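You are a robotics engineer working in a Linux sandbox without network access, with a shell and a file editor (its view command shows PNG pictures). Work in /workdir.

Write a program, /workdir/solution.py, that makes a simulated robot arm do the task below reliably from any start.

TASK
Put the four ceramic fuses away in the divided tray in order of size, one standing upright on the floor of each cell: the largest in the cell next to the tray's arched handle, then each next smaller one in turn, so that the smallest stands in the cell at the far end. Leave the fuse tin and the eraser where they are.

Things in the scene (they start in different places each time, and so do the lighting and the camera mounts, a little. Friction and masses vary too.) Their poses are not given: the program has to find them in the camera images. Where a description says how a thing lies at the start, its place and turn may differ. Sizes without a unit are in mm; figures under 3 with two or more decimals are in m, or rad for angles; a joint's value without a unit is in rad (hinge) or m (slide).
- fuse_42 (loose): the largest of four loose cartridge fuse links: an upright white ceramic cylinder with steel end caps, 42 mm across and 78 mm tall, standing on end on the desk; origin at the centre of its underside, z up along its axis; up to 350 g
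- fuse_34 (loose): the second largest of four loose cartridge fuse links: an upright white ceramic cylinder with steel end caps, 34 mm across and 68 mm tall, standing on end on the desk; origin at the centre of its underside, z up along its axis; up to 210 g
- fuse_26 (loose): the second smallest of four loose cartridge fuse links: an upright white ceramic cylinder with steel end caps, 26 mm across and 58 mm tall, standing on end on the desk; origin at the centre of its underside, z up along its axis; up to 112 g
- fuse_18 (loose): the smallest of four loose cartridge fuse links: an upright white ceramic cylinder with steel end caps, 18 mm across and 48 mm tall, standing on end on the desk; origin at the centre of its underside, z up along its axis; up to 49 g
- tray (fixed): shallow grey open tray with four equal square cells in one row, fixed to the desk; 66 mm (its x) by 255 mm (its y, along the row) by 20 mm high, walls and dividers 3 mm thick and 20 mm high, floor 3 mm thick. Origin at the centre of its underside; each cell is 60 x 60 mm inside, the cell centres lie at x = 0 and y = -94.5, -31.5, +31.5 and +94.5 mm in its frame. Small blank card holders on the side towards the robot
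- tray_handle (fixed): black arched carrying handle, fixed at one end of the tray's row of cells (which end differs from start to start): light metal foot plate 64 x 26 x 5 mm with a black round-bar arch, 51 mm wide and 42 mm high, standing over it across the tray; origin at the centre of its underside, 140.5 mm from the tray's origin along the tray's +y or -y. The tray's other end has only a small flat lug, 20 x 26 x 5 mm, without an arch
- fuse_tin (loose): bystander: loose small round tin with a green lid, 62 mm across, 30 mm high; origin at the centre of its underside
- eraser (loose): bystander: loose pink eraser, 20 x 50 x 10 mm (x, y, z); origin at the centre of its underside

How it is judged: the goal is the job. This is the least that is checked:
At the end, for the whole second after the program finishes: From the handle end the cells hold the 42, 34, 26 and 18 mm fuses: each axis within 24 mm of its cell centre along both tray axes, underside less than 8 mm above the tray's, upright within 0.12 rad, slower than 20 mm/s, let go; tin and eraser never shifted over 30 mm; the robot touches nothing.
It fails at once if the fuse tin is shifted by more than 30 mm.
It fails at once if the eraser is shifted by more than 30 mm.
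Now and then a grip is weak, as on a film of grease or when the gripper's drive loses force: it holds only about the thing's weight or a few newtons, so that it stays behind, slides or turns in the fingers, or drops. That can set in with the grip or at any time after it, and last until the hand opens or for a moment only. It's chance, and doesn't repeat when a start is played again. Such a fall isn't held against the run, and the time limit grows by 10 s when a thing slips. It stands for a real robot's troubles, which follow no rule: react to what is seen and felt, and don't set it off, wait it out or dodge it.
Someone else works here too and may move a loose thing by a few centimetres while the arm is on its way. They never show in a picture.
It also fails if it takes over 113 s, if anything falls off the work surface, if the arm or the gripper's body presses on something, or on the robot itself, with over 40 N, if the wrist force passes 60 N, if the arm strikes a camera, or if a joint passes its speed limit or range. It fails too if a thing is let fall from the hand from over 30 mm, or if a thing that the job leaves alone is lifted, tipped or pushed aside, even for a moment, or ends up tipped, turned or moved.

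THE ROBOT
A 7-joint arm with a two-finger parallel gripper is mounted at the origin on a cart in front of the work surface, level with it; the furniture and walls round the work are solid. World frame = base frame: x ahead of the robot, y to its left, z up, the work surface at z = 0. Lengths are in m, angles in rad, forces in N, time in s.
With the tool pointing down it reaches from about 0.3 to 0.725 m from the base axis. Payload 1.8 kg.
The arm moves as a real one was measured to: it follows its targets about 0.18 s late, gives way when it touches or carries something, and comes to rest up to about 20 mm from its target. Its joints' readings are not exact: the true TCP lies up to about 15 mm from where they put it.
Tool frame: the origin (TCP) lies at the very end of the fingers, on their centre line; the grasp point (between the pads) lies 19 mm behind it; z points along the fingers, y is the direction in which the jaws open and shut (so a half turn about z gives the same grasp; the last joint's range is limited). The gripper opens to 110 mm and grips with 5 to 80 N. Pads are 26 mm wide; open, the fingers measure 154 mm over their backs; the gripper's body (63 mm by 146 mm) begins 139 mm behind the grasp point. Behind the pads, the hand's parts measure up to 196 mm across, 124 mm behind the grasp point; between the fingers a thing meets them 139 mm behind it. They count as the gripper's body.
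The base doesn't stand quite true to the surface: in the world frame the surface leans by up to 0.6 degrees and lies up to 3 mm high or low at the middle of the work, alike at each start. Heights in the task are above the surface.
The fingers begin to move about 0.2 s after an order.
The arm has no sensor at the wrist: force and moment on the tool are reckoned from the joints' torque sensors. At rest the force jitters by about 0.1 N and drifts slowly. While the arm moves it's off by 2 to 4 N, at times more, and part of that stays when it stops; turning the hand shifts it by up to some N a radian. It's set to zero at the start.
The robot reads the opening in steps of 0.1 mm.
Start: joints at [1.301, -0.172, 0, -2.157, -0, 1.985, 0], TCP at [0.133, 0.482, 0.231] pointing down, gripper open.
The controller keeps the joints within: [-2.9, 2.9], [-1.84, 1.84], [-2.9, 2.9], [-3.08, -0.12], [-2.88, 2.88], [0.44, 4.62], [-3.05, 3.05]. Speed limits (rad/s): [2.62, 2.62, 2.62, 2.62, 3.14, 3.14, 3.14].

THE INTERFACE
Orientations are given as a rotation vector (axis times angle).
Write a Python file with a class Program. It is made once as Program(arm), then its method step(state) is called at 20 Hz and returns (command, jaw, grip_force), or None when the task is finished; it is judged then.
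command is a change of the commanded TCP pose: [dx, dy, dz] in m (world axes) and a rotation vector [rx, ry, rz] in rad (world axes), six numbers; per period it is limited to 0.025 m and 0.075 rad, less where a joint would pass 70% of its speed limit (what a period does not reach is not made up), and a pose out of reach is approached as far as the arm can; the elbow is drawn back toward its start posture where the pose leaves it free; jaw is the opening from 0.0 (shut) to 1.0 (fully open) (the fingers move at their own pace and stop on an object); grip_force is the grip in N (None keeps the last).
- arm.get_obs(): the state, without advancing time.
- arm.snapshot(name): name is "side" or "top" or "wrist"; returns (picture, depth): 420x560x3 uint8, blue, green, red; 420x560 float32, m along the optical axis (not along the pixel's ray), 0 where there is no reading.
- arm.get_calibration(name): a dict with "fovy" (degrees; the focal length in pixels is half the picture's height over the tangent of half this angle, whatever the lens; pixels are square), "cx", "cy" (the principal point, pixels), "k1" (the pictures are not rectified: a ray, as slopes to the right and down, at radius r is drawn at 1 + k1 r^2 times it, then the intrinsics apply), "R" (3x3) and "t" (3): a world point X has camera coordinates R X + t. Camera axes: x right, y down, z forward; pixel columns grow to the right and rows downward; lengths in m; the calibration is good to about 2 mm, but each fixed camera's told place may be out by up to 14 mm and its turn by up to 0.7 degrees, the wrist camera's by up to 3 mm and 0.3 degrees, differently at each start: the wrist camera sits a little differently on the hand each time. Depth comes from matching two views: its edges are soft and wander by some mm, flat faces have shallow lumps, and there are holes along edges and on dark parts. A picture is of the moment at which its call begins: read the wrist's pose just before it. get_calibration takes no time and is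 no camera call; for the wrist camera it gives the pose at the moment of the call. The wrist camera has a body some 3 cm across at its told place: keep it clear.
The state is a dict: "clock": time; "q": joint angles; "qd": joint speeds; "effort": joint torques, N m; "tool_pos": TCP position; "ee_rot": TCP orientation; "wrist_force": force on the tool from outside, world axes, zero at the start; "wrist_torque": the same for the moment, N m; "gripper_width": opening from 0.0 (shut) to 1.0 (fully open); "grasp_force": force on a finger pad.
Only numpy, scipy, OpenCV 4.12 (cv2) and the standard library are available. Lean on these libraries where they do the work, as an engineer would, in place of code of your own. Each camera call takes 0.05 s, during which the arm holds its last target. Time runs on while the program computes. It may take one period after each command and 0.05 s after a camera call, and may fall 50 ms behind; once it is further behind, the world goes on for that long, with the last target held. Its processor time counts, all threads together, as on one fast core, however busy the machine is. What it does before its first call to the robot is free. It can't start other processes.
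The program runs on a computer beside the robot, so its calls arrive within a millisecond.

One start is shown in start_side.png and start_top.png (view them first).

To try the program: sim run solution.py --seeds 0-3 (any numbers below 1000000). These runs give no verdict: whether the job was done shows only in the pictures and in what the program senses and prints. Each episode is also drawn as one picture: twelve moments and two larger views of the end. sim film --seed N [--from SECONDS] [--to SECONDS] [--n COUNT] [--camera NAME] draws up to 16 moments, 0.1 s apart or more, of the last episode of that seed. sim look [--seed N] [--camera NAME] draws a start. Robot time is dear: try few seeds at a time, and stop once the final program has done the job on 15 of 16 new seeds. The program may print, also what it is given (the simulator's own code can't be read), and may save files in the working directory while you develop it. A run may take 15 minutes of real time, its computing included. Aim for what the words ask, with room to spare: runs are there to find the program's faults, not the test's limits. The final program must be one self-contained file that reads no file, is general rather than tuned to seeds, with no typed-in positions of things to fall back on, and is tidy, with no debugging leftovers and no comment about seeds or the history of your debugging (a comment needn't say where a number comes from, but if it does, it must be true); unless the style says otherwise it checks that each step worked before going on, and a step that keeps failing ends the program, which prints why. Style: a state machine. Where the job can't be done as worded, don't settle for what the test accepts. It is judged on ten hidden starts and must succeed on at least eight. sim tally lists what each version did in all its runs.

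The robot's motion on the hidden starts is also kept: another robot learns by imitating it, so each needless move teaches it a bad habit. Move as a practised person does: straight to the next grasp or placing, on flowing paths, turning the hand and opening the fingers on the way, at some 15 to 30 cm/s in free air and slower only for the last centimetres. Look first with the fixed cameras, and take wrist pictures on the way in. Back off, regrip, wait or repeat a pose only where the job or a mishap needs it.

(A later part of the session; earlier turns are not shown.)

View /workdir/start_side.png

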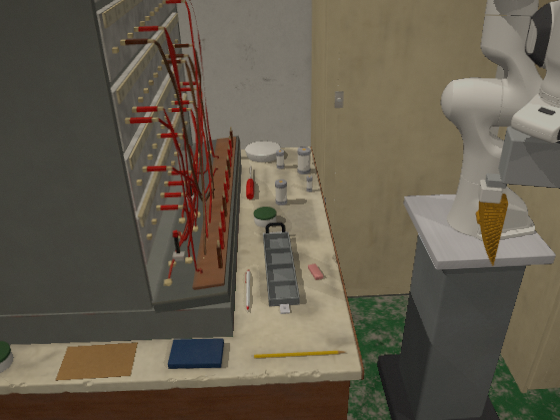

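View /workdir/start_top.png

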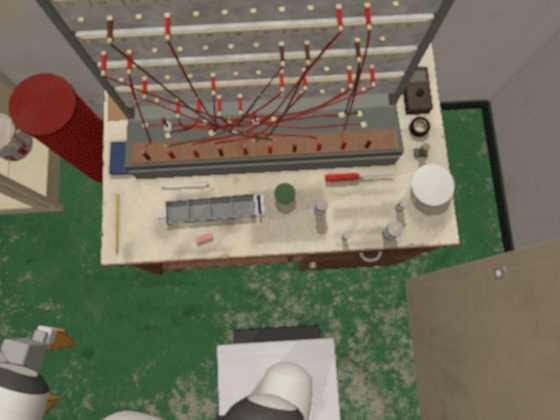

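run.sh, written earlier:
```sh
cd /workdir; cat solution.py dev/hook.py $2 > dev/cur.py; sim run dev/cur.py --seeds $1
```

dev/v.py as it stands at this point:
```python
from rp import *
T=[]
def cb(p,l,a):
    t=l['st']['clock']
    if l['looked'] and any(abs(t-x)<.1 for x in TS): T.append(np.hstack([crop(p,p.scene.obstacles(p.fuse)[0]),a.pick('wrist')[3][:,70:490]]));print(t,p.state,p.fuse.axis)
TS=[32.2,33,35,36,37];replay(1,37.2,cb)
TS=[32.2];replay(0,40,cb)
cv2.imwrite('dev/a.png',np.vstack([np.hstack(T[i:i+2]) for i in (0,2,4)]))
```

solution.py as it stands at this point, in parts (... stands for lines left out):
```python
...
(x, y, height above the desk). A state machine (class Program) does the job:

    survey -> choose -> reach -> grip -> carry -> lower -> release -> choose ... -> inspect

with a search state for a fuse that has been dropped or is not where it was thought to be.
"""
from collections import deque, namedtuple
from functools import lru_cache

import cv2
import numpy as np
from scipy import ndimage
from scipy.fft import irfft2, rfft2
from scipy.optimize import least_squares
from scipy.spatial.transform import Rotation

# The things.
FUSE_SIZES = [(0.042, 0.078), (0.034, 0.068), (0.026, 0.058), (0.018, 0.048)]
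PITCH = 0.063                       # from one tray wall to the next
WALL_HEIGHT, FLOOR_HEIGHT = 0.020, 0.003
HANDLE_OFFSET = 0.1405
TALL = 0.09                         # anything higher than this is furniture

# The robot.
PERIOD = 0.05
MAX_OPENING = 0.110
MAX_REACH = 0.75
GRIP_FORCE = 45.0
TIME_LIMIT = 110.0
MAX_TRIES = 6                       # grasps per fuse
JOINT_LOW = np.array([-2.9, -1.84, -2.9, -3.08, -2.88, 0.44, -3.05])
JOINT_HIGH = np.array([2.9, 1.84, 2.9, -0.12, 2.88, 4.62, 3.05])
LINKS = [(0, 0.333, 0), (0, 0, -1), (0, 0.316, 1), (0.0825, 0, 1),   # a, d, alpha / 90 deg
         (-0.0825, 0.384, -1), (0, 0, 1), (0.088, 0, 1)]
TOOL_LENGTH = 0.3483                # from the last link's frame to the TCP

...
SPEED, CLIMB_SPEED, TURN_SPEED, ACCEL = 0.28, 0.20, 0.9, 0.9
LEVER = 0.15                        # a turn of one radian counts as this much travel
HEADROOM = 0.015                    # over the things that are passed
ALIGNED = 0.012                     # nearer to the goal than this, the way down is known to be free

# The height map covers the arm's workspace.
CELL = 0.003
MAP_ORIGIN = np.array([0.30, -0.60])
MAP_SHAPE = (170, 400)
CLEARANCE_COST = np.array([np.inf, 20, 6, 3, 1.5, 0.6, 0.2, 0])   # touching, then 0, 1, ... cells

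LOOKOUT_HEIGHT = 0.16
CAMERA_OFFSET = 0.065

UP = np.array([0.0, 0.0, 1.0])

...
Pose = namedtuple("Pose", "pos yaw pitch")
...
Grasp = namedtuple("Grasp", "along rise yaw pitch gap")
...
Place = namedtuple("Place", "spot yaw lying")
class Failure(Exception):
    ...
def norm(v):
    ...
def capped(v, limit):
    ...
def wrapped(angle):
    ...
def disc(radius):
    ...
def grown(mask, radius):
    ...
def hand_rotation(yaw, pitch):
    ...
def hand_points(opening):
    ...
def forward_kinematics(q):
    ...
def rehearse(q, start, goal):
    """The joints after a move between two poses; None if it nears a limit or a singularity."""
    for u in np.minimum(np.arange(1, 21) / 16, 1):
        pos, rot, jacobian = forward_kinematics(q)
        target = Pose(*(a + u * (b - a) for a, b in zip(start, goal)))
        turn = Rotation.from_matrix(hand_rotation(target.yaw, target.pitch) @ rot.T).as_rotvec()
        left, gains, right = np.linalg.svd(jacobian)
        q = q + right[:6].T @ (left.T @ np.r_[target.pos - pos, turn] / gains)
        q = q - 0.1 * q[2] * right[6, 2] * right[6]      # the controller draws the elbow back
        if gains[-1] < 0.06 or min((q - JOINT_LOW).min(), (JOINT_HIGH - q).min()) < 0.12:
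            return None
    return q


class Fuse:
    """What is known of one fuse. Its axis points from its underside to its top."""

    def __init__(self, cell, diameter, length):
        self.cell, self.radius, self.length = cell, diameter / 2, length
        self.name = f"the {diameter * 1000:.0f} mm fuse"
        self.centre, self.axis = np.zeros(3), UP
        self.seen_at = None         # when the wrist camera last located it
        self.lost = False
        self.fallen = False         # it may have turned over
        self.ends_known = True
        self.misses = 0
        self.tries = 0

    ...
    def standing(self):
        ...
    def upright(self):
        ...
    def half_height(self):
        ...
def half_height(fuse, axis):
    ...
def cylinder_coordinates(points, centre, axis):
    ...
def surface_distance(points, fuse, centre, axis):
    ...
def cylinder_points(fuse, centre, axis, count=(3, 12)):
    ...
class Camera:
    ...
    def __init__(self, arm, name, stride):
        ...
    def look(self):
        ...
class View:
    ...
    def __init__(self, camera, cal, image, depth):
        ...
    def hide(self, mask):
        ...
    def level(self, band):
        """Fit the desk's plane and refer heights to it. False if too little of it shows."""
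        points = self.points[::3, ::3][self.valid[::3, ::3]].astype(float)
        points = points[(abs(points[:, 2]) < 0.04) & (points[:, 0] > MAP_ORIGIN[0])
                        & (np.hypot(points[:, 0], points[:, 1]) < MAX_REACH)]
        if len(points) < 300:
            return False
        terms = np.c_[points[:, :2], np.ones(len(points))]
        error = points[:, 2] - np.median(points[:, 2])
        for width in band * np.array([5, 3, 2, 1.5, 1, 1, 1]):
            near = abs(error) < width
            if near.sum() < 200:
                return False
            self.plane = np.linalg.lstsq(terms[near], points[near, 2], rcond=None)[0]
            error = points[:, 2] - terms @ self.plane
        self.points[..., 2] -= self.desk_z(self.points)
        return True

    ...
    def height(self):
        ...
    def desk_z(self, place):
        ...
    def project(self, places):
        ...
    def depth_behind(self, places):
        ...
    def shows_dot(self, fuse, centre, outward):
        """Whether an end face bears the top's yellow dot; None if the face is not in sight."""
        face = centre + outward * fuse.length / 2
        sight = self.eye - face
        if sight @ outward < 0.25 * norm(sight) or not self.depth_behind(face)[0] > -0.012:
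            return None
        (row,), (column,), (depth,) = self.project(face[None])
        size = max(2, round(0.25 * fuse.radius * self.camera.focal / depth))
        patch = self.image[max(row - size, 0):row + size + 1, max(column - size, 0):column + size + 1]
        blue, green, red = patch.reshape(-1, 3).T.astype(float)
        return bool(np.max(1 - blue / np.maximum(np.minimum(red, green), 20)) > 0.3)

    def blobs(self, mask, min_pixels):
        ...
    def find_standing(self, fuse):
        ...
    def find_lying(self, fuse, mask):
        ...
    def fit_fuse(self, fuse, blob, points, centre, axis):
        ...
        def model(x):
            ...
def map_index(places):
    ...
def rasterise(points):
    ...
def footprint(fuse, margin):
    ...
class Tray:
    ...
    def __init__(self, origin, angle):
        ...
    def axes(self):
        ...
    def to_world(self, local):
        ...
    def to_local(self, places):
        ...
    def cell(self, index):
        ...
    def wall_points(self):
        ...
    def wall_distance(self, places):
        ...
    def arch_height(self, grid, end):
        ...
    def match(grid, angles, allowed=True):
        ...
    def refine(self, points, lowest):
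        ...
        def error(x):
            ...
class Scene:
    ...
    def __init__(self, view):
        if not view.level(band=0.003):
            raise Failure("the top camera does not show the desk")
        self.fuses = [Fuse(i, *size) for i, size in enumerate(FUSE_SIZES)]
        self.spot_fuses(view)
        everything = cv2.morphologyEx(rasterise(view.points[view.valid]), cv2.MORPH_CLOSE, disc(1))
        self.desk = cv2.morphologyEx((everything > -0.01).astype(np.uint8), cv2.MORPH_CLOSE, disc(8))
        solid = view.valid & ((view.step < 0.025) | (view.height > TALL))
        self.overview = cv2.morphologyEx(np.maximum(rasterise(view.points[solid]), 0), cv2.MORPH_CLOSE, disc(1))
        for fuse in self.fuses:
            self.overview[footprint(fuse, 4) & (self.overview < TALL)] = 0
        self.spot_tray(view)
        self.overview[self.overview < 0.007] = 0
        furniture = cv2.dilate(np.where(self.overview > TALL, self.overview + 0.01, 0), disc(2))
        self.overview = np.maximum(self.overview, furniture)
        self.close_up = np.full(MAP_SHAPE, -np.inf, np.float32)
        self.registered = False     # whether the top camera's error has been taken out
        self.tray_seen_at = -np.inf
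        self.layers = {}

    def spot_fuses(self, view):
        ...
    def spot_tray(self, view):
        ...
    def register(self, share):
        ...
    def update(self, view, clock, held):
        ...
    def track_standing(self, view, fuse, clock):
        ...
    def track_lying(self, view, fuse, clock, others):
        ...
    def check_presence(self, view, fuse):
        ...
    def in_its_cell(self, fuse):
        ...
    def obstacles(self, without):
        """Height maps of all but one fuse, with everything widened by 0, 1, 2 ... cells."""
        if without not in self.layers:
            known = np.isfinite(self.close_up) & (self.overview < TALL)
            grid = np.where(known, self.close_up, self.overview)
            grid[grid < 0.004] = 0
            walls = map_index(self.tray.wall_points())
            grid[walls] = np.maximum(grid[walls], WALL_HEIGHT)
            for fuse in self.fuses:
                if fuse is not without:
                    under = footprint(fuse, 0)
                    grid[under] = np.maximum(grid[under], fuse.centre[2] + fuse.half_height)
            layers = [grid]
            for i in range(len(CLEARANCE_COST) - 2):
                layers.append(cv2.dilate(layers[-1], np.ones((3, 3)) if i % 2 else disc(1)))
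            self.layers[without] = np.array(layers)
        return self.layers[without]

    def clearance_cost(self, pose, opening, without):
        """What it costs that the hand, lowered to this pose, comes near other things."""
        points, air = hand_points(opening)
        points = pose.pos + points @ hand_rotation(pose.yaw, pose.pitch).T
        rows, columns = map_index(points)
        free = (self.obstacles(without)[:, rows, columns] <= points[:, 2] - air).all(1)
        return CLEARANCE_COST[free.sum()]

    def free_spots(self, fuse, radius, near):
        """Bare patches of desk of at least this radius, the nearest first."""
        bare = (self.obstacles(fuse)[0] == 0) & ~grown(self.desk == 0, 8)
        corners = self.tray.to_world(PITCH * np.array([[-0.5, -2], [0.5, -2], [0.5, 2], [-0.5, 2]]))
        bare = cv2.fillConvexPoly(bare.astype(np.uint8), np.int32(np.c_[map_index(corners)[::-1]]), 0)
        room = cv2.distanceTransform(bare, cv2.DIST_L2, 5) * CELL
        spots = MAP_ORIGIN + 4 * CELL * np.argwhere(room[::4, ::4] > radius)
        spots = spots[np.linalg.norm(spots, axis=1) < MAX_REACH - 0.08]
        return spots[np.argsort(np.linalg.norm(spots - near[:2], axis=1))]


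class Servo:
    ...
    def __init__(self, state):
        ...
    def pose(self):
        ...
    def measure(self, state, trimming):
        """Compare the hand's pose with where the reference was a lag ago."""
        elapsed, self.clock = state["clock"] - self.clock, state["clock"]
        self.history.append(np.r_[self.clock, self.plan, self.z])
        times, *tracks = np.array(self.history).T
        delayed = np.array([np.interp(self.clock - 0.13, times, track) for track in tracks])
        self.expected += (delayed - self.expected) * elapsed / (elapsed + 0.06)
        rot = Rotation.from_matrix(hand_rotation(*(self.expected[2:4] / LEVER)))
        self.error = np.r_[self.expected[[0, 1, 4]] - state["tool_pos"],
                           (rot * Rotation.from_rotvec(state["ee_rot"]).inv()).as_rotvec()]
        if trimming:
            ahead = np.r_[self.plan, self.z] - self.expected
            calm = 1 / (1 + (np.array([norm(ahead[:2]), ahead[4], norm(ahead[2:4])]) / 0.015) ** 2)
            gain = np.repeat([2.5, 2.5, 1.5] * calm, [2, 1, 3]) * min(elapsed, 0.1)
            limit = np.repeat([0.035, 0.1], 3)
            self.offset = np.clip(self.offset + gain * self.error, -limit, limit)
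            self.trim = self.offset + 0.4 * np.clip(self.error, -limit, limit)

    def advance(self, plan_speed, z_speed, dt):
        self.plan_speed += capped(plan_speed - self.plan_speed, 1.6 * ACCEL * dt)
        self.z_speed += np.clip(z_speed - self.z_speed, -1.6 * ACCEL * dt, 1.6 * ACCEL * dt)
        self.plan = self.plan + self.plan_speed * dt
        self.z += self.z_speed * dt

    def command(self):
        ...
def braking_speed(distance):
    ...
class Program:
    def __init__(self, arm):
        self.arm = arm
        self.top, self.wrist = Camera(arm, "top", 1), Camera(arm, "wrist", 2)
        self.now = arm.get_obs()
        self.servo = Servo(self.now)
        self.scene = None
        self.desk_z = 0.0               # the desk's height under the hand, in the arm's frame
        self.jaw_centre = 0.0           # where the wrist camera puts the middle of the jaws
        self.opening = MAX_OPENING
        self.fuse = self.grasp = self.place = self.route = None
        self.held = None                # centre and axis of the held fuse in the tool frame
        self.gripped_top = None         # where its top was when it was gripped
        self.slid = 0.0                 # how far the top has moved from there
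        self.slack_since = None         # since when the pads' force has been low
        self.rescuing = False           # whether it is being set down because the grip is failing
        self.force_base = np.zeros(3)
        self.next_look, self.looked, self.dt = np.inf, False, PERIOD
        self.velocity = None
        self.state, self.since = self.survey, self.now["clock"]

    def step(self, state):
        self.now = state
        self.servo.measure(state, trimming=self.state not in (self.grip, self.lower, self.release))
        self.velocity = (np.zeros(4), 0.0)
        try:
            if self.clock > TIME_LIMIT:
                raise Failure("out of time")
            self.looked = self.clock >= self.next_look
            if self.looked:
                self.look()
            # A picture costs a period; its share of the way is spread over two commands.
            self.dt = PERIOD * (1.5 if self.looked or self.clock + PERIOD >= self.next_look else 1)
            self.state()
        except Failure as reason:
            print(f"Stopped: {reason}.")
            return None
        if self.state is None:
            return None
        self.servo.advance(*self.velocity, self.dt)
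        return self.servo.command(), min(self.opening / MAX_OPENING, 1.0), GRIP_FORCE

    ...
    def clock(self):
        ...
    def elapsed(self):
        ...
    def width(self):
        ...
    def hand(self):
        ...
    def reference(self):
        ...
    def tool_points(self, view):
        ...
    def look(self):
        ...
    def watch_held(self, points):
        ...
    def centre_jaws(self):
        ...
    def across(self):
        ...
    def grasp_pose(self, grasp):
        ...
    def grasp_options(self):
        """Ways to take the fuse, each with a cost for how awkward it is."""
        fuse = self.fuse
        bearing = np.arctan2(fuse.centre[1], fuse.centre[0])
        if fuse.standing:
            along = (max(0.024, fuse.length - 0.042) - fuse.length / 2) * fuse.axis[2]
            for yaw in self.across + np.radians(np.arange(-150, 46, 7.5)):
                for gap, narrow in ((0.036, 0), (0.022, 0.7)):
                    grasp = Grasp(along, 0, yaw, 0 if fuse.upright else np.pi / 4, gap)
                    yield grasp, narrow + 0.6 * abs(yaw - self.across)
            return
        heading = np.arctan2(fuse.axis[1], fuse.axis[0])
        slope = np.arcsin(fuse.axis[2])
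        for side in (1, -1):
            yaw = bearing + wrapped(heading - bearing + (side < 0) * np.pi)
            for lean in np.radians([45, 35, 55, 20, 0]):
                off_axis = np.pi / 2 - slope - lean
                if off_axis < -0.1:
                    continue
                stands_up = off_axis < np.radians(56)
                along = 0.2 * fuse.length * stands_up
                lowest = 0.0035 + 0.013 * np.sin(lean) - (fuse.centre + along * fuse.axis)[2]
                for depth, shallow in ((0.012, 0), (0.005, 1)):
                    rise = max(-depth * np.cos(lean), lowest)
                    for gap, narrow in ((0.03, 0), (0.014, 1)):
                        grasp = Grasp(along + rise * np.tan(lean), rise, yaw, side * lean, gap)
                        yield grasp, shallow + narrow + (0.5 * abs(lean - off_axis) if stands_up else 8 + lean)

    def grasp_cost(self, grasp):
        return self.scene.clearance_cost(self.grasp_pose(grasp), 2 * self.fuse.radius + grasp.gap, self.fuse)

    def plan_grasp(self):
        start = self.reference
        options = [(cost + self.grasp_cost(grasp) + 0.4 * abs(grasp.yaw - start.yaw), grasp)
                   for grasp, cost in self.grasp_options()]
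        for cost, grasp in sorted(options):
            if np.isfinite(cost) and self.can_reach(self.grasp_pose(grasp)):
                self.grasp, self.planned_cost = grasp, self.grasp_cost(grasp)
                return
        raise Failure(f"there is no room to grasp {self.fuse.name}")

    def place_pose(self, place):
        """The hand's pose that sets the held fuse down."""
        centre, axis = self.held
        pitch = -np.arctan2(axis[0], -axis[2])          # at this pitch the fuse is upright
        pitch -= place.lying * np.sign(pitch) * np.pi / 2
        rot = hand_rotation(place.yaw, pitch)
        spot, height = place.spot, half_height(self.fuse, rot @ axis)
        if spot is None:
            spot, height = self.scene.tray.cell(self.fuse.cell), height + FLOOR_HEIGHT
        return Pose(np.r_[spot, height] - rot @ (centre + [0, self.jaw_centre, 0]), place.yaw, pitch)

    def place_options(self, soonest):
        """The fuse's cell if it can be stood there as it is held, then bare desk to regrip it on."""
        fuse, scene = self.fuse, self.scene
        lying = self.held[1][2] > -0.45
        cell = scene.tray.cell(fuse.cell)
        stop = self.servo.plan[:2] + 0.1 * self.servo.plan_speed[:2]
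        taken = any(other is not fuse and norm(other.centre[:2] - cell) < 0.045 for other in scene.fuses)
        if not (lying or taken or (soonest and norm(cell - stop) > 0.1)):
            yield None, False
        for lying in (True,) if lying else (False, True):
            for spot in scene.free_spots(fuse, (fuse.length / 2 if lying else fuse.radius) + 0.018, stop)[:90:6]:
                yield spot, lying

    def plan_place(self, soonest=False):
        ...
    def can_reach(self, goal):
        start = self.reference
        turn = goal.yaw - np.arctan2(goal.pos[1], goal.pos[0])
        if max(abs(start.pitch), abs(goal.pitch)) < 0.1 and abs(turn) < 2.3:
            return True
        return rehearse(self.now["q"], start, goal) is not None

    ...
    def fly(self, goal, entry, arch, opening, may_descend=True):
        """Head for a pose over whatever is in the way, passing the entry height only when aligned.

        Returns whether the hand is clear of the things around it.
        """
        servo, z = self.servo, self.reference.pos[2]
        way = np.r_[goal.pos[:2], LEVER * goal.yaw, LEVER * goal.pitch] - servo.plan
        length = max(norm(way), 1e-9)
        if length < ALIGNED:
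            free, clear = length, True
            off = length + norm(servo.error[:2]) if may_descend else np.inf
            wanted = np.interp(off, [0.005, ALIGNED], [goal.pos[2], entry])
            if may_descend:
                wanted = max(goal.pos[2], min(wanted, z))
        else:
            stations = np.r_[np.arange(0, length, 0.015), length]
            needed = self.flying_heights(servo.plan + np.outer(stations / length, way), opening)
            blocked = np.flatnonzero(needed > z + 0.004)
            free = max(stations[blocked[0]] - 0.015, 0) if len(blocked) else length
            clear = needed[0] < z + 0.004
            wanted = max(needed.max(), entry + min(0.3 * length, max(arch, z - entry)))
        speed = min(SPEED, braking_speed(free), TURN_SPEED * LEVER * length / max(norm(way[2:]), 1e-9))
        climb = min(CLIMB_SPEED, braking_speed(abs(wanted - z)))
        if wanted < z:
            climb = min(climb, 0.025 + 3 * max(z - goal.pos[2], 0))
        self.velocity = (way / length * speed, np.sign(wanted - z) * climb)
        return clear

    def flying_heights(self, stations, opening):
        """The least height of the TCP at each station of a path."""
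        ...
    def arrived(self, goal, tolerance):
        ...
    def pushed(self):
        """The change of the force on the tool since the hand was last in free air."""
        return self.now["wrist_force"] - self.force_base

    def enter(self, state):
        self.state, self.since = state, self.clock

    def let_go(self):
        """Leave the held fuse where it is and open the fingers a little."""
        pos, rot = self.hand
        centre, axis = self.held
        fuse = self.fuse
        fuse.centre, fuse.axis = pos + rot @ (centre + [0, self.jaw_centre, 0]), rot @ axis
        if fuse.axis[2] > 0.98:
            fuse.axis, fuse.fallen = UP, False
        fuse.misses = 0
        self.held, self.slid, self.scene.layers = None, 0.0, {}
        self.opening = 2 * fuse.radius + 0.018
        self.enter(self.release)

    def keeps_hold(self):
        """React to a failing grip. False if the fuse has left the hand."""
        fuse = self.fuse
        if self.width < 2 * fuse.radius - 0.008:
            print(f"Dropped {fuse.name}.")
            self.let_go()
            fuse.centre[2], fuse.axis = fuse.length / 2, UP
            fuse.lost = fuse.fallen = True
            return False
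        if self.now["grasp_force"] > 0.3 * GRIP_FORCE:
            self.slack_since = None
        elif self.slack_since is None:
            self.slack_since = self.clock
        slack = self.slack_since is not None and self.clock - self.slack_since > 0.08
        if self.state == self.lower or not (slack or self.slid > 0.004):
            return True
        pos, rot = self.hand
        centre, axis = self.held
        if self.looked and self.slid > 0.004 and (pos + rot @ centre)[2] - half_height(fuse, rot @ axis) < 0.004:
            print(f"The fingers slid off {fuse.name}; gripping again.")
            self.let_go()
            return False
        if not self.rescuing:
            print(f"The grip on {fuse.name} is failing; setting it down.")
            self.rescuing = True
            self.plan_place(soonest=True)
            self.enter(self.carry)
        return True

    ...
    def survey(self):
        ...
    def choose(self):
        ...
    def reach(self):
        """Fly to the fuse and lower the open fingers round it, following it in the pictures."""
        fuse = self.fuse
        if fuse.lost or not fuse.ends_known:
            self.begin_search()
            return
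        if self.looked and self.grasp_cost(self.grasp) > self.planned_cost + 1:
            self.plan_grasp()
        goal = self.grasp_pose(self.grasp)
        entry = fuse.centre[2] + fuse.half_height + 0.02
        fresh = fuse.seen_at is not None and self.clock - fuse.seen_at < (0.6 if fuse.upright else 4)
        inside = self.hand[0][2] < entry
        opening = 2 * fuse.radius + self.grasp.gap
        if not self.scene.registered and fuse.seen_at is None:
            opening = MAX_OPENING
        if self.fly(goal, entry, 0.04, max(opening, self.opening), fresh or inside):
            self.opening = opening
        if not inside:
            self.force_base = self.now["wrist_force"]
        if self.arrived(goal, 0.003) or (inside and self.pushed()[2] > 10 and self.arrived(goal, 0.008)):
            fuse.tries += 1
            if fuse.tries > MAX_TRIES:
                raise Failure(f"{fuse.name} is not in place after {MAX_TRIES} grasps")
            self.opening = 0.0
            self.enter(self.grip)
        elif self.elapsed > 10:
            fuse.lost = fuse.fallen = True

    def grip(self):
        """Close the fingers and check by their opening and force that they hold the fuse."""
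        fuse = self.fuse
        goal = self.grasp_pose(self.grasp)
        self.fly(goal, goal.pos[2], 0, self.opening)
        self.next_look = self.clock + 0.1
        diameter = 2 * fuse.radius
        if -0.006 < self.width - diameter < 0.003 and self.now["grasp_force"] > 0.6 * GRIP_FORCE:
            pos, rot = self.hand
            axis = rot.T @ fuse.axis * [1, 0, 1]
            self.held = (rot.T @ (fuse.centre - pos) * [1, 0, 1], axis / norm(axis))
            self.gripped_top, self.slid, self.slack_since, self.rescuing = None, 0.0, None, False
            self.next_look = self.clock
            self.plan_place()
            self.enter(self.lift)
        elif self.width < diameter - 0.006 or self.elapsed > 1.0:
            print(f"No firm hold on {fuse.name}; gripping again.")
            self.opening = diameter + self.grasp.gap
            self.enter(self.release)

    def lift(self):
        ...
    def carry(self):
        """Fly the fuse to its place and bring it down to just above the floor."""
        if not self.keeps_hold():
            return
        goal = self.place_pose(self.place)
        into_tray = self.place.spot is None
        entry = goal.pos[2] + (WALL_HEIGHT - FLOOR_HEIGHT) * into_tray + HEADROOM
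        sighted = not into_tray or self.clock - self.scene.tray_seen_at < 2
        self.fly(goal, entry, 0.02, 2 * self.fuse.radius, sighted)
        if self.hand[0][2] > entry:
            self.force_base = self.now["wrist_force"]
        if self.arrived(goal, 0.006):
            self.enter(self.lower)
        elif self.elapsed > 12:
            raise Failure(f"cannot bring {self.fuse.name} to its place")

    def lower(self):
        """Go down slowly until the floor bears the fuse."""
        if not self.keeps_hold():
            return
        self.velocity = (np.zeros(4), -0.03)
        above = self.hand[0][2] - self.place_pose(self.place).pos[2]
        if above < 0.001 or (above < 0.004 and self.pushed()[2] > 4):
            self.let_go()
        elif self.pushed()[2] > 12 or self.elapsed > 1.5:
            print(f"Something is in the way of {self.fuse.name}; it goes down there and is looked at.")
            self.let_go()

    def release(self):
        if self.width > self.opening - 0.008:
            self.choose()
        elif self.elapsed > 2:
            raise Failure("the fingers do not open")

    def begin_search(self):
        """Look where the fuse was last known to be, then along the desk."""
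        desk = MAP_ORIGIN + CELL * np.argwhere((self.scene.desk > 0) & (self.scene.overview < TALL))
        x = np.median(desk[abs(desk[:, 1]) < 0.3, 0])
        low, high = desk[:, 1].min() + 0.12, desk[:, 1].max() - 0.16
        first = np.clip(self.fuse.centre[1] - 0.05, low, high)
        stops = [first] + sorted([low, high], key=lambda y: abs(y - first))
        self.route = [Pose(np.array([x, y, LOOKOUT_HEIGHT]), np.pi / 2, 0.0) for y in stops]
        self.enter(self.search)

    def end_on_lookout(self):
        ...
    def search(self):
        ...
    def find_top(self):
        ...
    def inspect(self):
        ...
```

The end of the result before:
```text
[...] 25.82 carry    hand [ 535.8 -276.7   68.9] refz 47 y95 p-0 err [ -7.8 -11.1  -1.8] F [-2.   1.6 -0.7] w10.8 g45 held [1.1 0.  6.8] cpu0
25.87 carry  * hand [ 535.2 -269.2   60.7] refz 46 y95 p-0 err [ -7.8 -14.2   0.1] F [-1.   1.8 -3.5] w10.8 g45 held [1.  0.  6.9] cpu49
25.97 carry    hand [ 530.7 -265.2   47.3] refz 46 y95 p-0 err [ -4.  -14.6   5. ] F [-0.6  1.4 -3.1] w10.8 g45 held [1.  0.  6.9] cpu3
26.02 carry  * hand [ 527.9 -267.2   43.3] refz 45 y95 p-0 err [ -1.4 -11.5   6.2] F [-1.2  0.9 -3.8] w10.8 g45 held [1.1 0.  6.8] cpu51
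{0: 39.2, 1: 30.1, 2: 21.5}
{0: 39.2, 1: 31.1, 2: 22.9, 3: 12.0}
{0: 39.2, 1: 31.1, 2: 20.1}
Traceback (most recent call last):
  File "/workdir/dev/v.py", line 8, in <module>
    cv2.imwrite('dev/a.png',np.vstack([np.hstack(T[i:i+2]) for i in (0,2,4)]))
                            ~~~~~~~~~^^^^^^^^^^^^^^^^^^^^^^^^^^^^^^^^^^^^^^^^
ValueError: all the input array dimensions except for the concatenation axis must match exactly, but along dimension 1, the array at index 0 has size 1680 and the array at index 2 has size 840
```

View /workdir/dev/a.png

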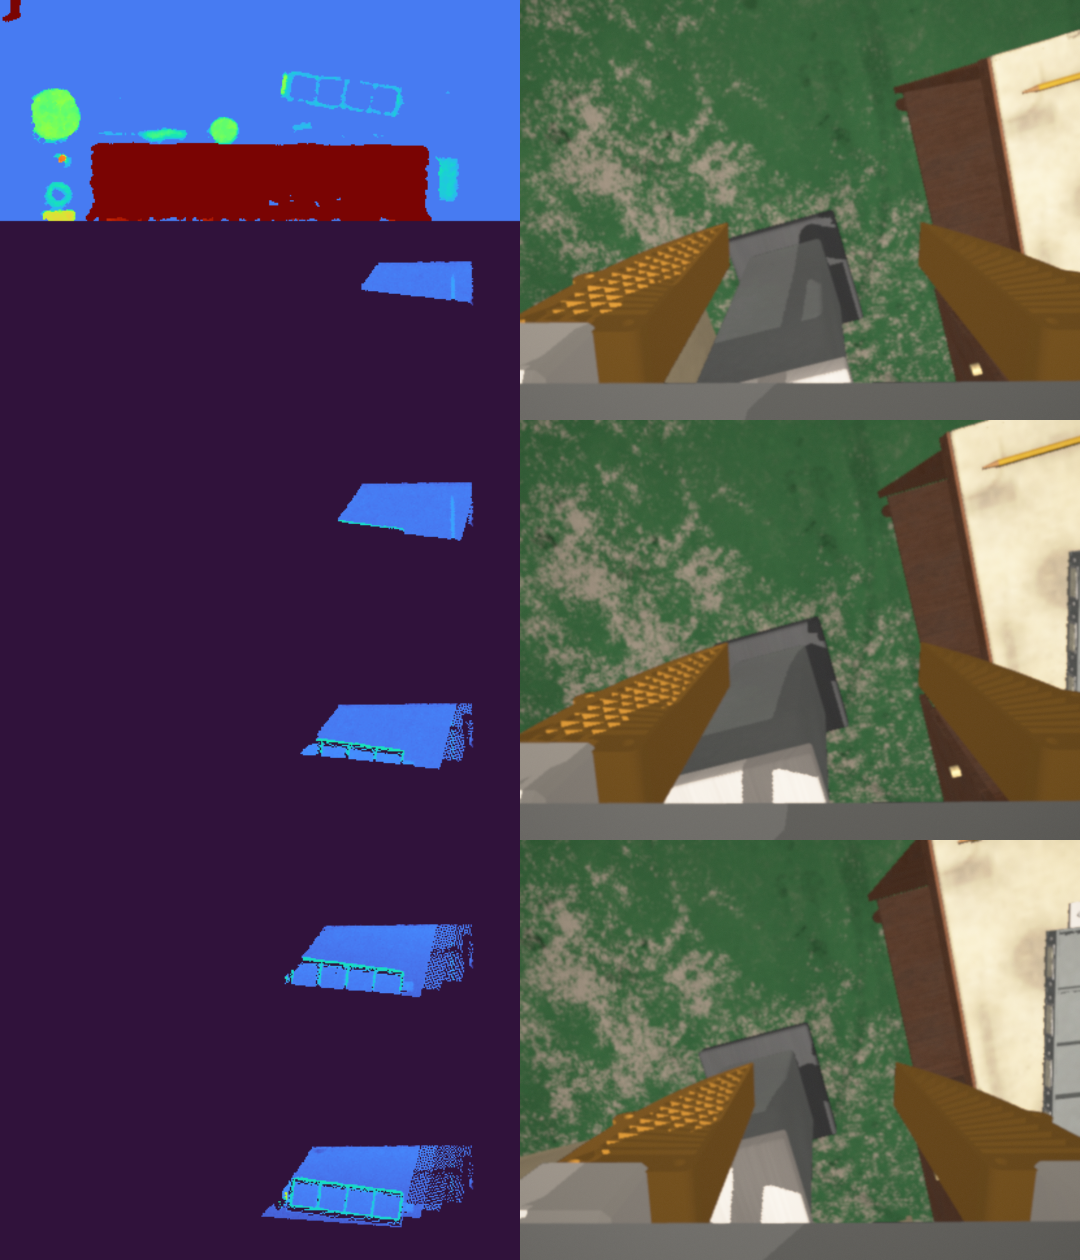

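```bash
cd /workdir; sed -i 's/TS=\[32.2\];replay(0,40,cb)/TS=[];p,a=replay(0,40,cb);T.append(np.hstack([crop(p,p.scene.obstacles(p.fuse)[0]),a.pick("wrist")[3][:,:420]]));print(p.fuse.centre,p.fuse.axis)/' dev/v.py; python3 dev/v.py | tail -1
```

View /workdir/dev/a.png

```text
[0.4 0.  0. ] [-0.7  0.7  0. ]
```

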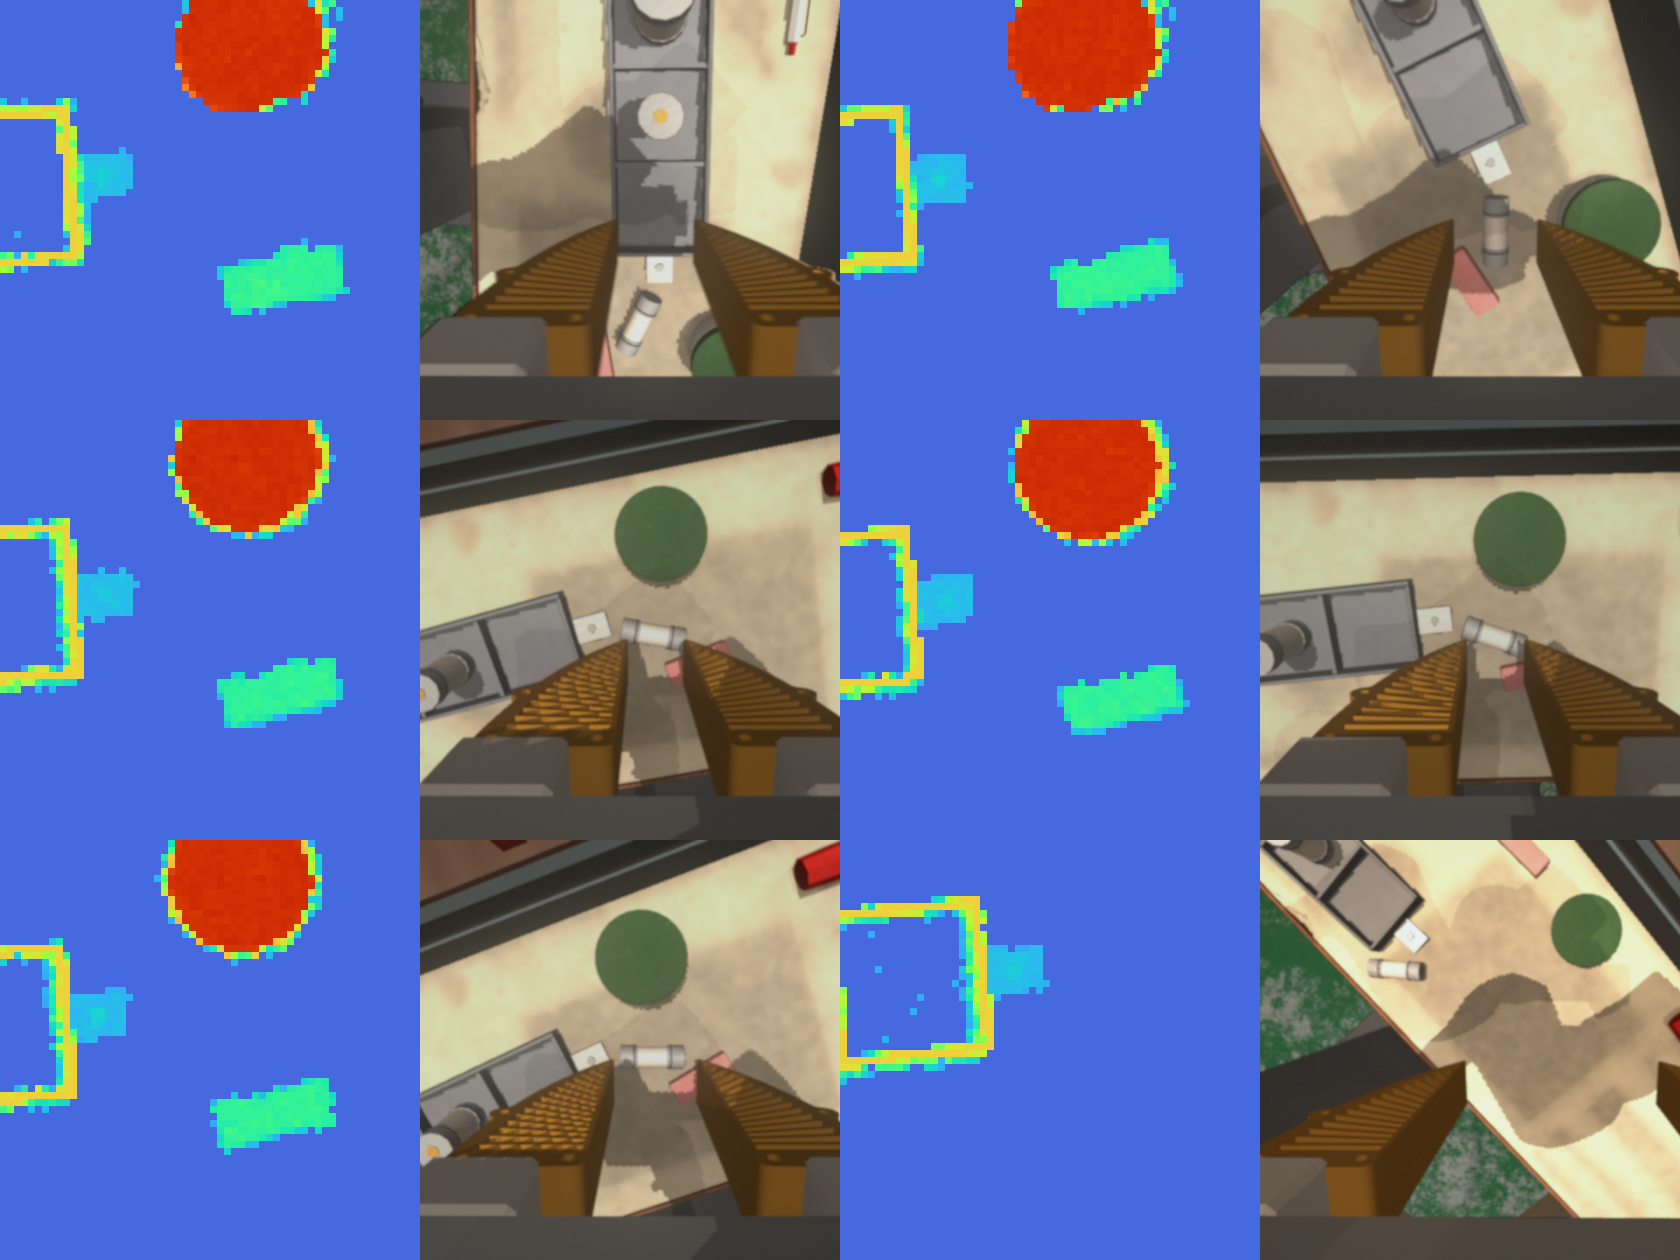

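```bash
cd /workdir; python3 - <<'E'
exec(open('dev/ed.py').read())
rep("FUSE_SIZES = [(0.042, 0.078), (0.034, 0.068), (0.026, 0.058), (0.018, 0.048)]","FUSES = [(0.042, 0.078, 45), (0.034, 0.068, 40), (0.026, 0.058, 35), (0.018, 0.048, 25)]   # across, tall, grip")
rep("GRIP_FORCE = 45.0\n","")
rep("MAX_TRIES = 6                       # grasps per fuse","MAX_TRIES = 8                       # grasps per fuse\nBUMP_FORCE = 13.0")
rep("def __init__(self, cell, diameter, length):\n        self.cell, self.radius, self.length = cell, diameter / 2, length","def __init__(self, cell, diameter, length, grip_force):\n        self.cell, self.radius, self.length, self.grip_force = cell, diameter / 2, length, grip_force")
rep("Fuse(i, *size) for i, size in enumerate(FUSE_SIZES)","Fuse(cell, *kind) for cell, kind in enumerate(FUSES)")
rep("1.0), GRIP_FORCE","1.0), self.fuse.grip_force")
rep("0.3 * GRIP_FORCE","0.4 * fuse.grip_force")
rep("""        if -0.006 < self.width - diameter < 0.003 and self.now["grasp_force"] > 0.6 * GRIP_FORCE:""","""        if 0.6 * diameter < self.width < diameter + 0.003 and self.now["grasp_force"] > 0.7 * fuse.grip_force:""")
rep("elif self.width < diameter - 0.006 or","elif self.width < 0.5 * diameter or")
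rep("if self.width < 2 * fuse.radius - 0.008:","if self.width < 0.9 * fuse.radius:")
rep("gains[-1] < 0.06","gains[-1] < 0.09")
rep("""        start = self.reference
        turn = goal.yaw - np.arctan2(goal.pos[1], goal.pos[0])
        if max(abs(start.pitch), abs(goal.pitch)) < 0.1 and abs(turn) < 2.3:
            return True
        return rehearse(self.now["q"], start, goal) is not None
""","""        if abs(goal.pitch) < 0.15:
            return abs(goal.yaw - np.arctan2(goal.pos[1], goal.pos[0])) < 2.6
        return rehearse(self.now["q"], self.reference, goal)
""")
rep('''"""The joints after a move between two poses; None if it nears a limit or a singularity."""''','''"""Whether the move between two poses keeps away from joint limits and singularities."""''')
rep("""< 0.12:
            return None
    return q
""","""< 0.12:
            return False
    return True
""")
rep("limit = np.repeat([0.035, 0.1], 3)","limit = np.repeat([0.1, 0.3], 3)")
between("                stands_up = off_axis","    def grasp_cost",'''                stands_up = off_axis < np.radians(56)
                awkward = 0.5 * abs(lean - off_axis) if stands_up else 8 + lean
                shares = ((0.2, 0), (0.32, 0.5), (0.1, 1)) if stands_up else ((0, 0), (0.25, 0.5), (-0.25, 0.5))
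                depths, gaps = ((0.012, 0), (0.005, 1)), ((0.03, 0), (0.02, 0.5), (0.012, 1.5))
                for (share, off_centre), (depth, shallow), (gap, narrow) in product(shares, depths, gaps):
                    along = share * fuse.length
                    lowest = 0.002 + 0.013 * np.sin(lean) - (fuse.centre + along * fuse.axis)[2]
                    rise = max(-depth * np.cos(lean), lowest)
                    grasp = Grasp(along + rise * np.tan(lean), rise, yaw, side * lean, gap)
                    yield grasp, awkward + off_centre + shallow + narrow

''')
rep("from functools import lru_cache\n","from functools import lru_cache\nfrom itertools import product\n")
between("    def plan_grasp(","    def place_pose",'''    def plan_grasp(self, current=None):
        """Take the cheapest grasp within reach; the current one is kept unless clearly beaten."""
        yaw = (current or self.reference).yaw
        options = [(awkward + self.grasp_cost(grasp) + 0.4 * abs(grasp.yaw - yaw), awkward, grasp)
                   for grasp, awkward in self.grasp_options()]
        if current:
            options.append((self.awkward + self.grasp_cost(current) - 1, self.awkward, current))
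        out_of_reach = set()
        for cost, awkward, grasp in sorted(options):
            if np.isfinite(cost) and (grasp.yaw, grasp.pitch) not in out_of_reach:
                if grasp is current or self.can_reach(self.grasp_pose(grasp)):
                    self.grasp, self.awkward, self.planned_cost = grasp, awkward, self.grasp_cost(grasp)
                    return
                out_of_reach.add((grasp.yaw, grasp.pitch))
        raise Failure(f"there is no room to grasp {self.fuse.name}")

''')
rep("""        if self.looked and self.grasp_cost(self.grasp) > self.planned_cost + 1:
            self.plan_grasp()
""","""        if self.looked and not self.below and self.grasp_cost(self.grasp) > self.planned_cost + 1:
            self.plan_grasp(self.grasp)
""")
rep("""        points = pose.pos + points @ hand_rotation(pose.yaw, pose.pitch).T
        rows, columns = map_index(points)
        free = (self.obstacles(without)[:, rows, columns] <= points[:, 2] - air).all(1)
        return CLEARANCE_COST[free.sum()]
""","""        points = pose.pos + points @ hand_rotation(pose.yaw, pose.pitch).T
        rows, columns = map_index(points)
        overlap = (self.obstacles(without)[:, rows, columns] - points[:, 2] + air).max(1)
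        if overlap[0] > 0:
            return 2 * CLEARANCE_COST[0] + 2000 * overlap[0] if overlap[0] < 0.005 else np.inf
        return CLEARANCE_COST[(overlap <= 0).sum() - 1]
""")
rep("CLEARANCE_COST = np.array([np.inf, 20, 6, 3, 1.5, 0.6, 0.2, 0])   # touching, then 0, 1, ... cells","CLEARANCE_COST = [20, 6, 3, 1.5, 0.6, 0.2, 0]       # of the hand passing 0, 1, 2 ... cells from a thing")
rep("range(len(CLEARANCE_COST) - 2)","range(len(CLEARANCE_COST) - 1)")
rep("""        spots = MAP_ORIGIN + 4 * CELL * np.argwhere(room[::4, ::4] > radius)
        spots = spots[np.linalg.norm(spots, axis=1) < MAX_REACH - 0.08]
""","""        spots = np.vstack([near[:2], MAP_ORIGIN + 4 * CELL * np.argwhere(room[::4, ::4])])
        spots = spots[(room[map_index(spots)] > radius) & (np.linalg.norm(spots, axis=1) < MAX_REACH - 0.08)]
""")
rep("0.1 * self.servo.plan_speed[:2]","0.17 * self.servo.plan_speed[:2]")
rep("""            for spot in scene.free_spots(fuse, (fuse.length / 2 if lying else fuse.radius) + 0.018, stop)[:90:6]:
""","""            radius = fuse.length / 2 + 0.025 if lying else fuse.radius + 0.012
            for spot in scene.free_spots(fuse, radius, stop)[:120:8]:
""")
rep("""        climb = min(CLIMB""","""        speed /= max(1, norm(servo.error[:3]) / 0.014) ** 2     # wait for a hand that falls behind
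        climb = min(CLIMB""")
rep("""        self.velocity = (way / length * speed, np.sign(wanted - z) * climb)
""","""        self.velocity = (way / length * speed, np.sign(wanted - z) * climb)
        self.below = length < 2 * ALIGNED and self.hand[0][2] < entry
        if not self.below:
            self.force_base = self.now["wrist_force"]
""")
between("        inside = self.hand[0][2] < entry","    def grip(self)",'''        opening = 2 * fuse.radius + self.grasp.gap
        if not self.scene.registered and fuse.seen_at is None:
            opening = MAX_OPENING
        if self.fly(goal, entry, 0.04, max(opening, self.opening), fresh or self.below):
            self.opening = opening
        off = self.hand[0] - goal.pos
        if fuse.standing:
            ready = self.arrived(goal, 0.003)
        else:       # the fingertips go down to the desk, and may touch it
            ready = self.arrived(goal, 0.005) and norm(off[:2]) < 0.003 and (
                off[2] < 0.001 or self.pushed()[2] > 5)
        if ready:
            self.count_try()
            self.opening = 0.0
            self.enter(self.grip)
        elif self.elapsed > 9 or (not (fresh or self.below) and norm(off[:2]) < 0.003):
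            self.count_try()
            fuse.lost = fuse.fallen = True

''')
rep("""    def let_go(self):""",'''    def count_try(self):
        self.fuse.tries += 1
        if self.fuse.tries > MAX_TRIES:
            raise Failure(f"{self.fuse.name} is not in its cell after {MAX_TRIES} tries")

    def watch_for_bumps(self):
        hit = self.below and self.state in (self.reach, self.carry, self.lower) and self.pushed()[2] > BUMP_FORCE
        if (hit or norm(self.now["wrist_force"]) > 2 * BUMP_FORCE) and self.state != self.back_off:
            print("The hand has met something; backing off.")
            self.count_try()
            self.servo.give_way(self.now)
            self.enter(self.back_off)

    def let_go(self):''')
rep("""            self.state()
        except""","""            self.watch_for_bumps()
            self.state()
        except""")
rep("        self.state, self.since = state, self.clock\n","        self.state, self.since = state, self.clock\n        self.below &= state in (self.grip, self.lower)\n")
rep("""        if self.hand[0][2] > entry:
            self.force_base = self.now["wrist_force"]
""","")
rep("""        if above < 0.001 or (above < 0.004 and self.pushed()[2] > 4):
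            self.let_go()
        elif self.pushed()[2] > 12 or self.elapsed > 1.5:
            print(f"Something is in the way of {self.fuse.name}; it goes down there and is looked at.")
            self.let_go()
""","""        if above < 0.001 or (above < 0.006 and self.pushed()[2] > 4):
            self.let_go()
        elif self.elapsed > 2:
            raise Failure(f"{self.fuse.name} does not come down")
""")
rep("""    def begin_search(self):""",'''    def back_off(self):
        """Rise from whatever the hand has met, then plan afresh."""
        self.velocity = (np.zeros(4), 0.08)
        if self.elapsed > 0.5 and self.held is None:
            self.opening = max(self.opening, self.width)
            self.choose()
        elif self.elapsed > 0.5:
            self.plan_place()
            self.enter(self.carry)

    def begin_search(self):''')
rep("""    def advance(self, plan_speed""",'''    def give_way(self, state):
        """Stop, and take the reference back to where the hand is."""
        self.plan[:2], self.z = state["tool_pos"][:2], state["tool_pos"][2]
        self.plan_speed, self.z_speed = np.zeros(4), 0.0
        self.expected = np.r_[self.plan, self.z]
        self.history.clear()
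        self.offset[:3] = self.trim[:3] = np.clip(self.offset[:3], [-0.01, -0.01, 0], 0.01)

    def advance(self, plan_speed''')
rep("(self.grip, self.lower, self.release))","(self.grip, self.lower, self.release, self.back_off))")
rep("""        self.force_base = np.zeros(3)
""","""        self.awkward = self.planned_cost = 0.0      # of the grasp, and of its clearance when planned
        self.below = False              # whether the hand is on its last way down
        self.force_base = np.zeros(3)
""")
save()
E
cat > dev/drop.py <<'E'
# fault injection: open the fingers briefly during one carry
_rng=np.random.default_rng()
def inject(s,r):
    if r is None: return r
    if not hasattr(s,'inj'):
        s.inj=dict(cell=int(_rng.choice(CELLS)),frac=round(_rng.uniform(*FRAC),2),t=None); print('inject',s.inj)
    j=s.inj
    if j['t'] is None and s.state==s.carry and s.fuse.cell==j['cell'] and not s.rescuing:
        d=norm(s.reference.pos[:2]-s.scene.tray.cell(j['cell'])); j.setdefault('d0',d)
        if d<j['d0']*(1-j['frac']): j['t']=s.clock
    if j['t'] is not None and s.clock-j['t']<.25:
        return r[0],(2*s.fuse.radius+.006)/.11,r[2]
    return r
Program.inject=inject
CELLS=[0,1,2,3];FRAC=(0.05,.95)
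E
rm dev/r*.pkl dev/p*.pkl; bash dev/run.sh 11-14 dev/drop.py
```

```text
seed 11: ran (33.19 s, 0.39 s of it while the program computed)
  peaks (forces smoothed over 0.04 s; joint_speed as a share of its limit): {'wrist_N': 13.2, 'joint_speed': 0.47}
  printed:
    inject {'cell': 1, 'frac': 0.9, 't': None}
    0.0 reach 42   | 4.3 grip 42  yaw 81 pitch 0 gap 36 cost 0.0 | 8.2 release 42 slid 0.3  |
    8.5 reach 34   | 11.2 grip 34  yaw 74 pitch 0 gap 36 cost 0.0 | The grip on the 34 mm fuse is failing; setting it down.
    The fingers slid off the 34 mm fuse; gripping again.
    13.5 release 34 slid 3.9  |
    13.8 reach 26   | 16.3 grip 26  yaw 82 pitch 0 gap 36 cost 0.0 | 19.2 release 26 slid 0.5  |
    19.5 reach 18   | 23.2 grip 18  yaw -14 pitch 0 gap 36 cost 0.2 | The grip on the 18 mm fuse is failing; setting it down.
    25.2 release 18 slid 0.3  |
    25.5 reach 18   | 27.0 grip 18  yaw -15 pitch 0 gap 36 cost 0.0 | 30.5 release 18 slid 0.6  |
    30.8 inspect 18   | All four fuses stand in their cells.
    31.6 end 18   | final [array([-0.5, -1.8,  3.4]), array([-0.8,  1. ,  3.3]), array([0.6, 0.1, 3.3]), array([-3.4, -1.6,  2.9])]
    log 3
seed 12: ran (1.35 s)
  peaks (forces smoothed over 0.04 s; joint_speed as a share of its limit): {'wrist_N': 0.06, 'joint_speed': 0.0}
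  printed:
    Stopped: the top camera does not show the 26 mm fuse.
    0.0 survey    | log 0
seed 13: ran (26.73 s, 0.28 s of it while the program computed)
  peaks (forces smoothed over 0.04 s; joint_speed as a share of its limit): {'wrist_N': 6.07, 'joint_speed': 0.39}; upsets: ['fuse_42 was moved 32 mm at 2.6 s']
  printed:
    inject {'cell': 0, 'frac': 0.34, 't': None}
    0.0 reach 42   | 4.0 grip 42  yaw 85 pitch 0 gap 36 cost 0.0 | The grip on the 42 mm fuse is failing; setting it down.
    Dropped the 42 mm fuse.
    6.2 release 42 slid 64.2  |
    6.6 search 42   | 7.0 find_top 42   | 8.0 search 26   | 9.4 find_top 26   | 10.8 reach 42   | 14.0 grip 42  yaw 137 pitch 0 gap 30 cost 0.0 | 17.4 release 42 slid 0.0  |
    17.8 reach 42   | 20.1 grip 42  yaw 137 pitch 0 gap 30 cost 0.0 | 22.3 release 42 slid 0.0  |
    22.7 reach 42   | 25.0 grip 42  yaw 102 pitch 0 gap 20 cost 0.2 | Stopped: there is no room to set the 42 mm fuse down.
    final [array([ -79.1, -262.2,  -19. ]), array([-102.7,  382.2,   -0.2]), array([ -5.2, 539.8, -16.8]), array([-132.7,  635.2,    0. ])]
    log 2
seed 14: ran (19.48 s, 0.38 s of it while the program computed)
  peaks (forces smoothed over 0.04 s; joint_speed as a share of its limit): {'wrist_N': 6.92, 'joint_speed': 0.56}
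  printed:
    inject {'cell': 1, 'frac': 0.46, 't': None}
    0.0 reach 42   | 5.8 grip 42  yaw 96 pitch 0 gap 36 cost 0.0 | 10.7 release 42 slid 0.3  |
    11.0 reach 34   | 14.5 grip 34  yaw 96 pitch 0 gap 36 cost 0.0 | The grip on the 34 mm fuse is failing; setting it down.
    Dropped the 34 mm fuse.
    17.0 release 34 slid 56.1  |
    17.4 search 34   | Stopped: there is no room to grasp the 34 mm fuse.
    final [array([5.8, 4.4, 3. ]), array([  55. , -162.4,   -0.1]), array([ -70.2, -344.7,   -0.1]), array([  -3.9, -120.2,   -0. ])]
    log 1
seed 11 drawn, picture: /workdir/pics/film_26_11.png
seed 13 drawn, picture: /workdir/pics/film_26_13.png
seed 14 drawn, picture: /workdir/pics/film_26_14.png
4 run
```

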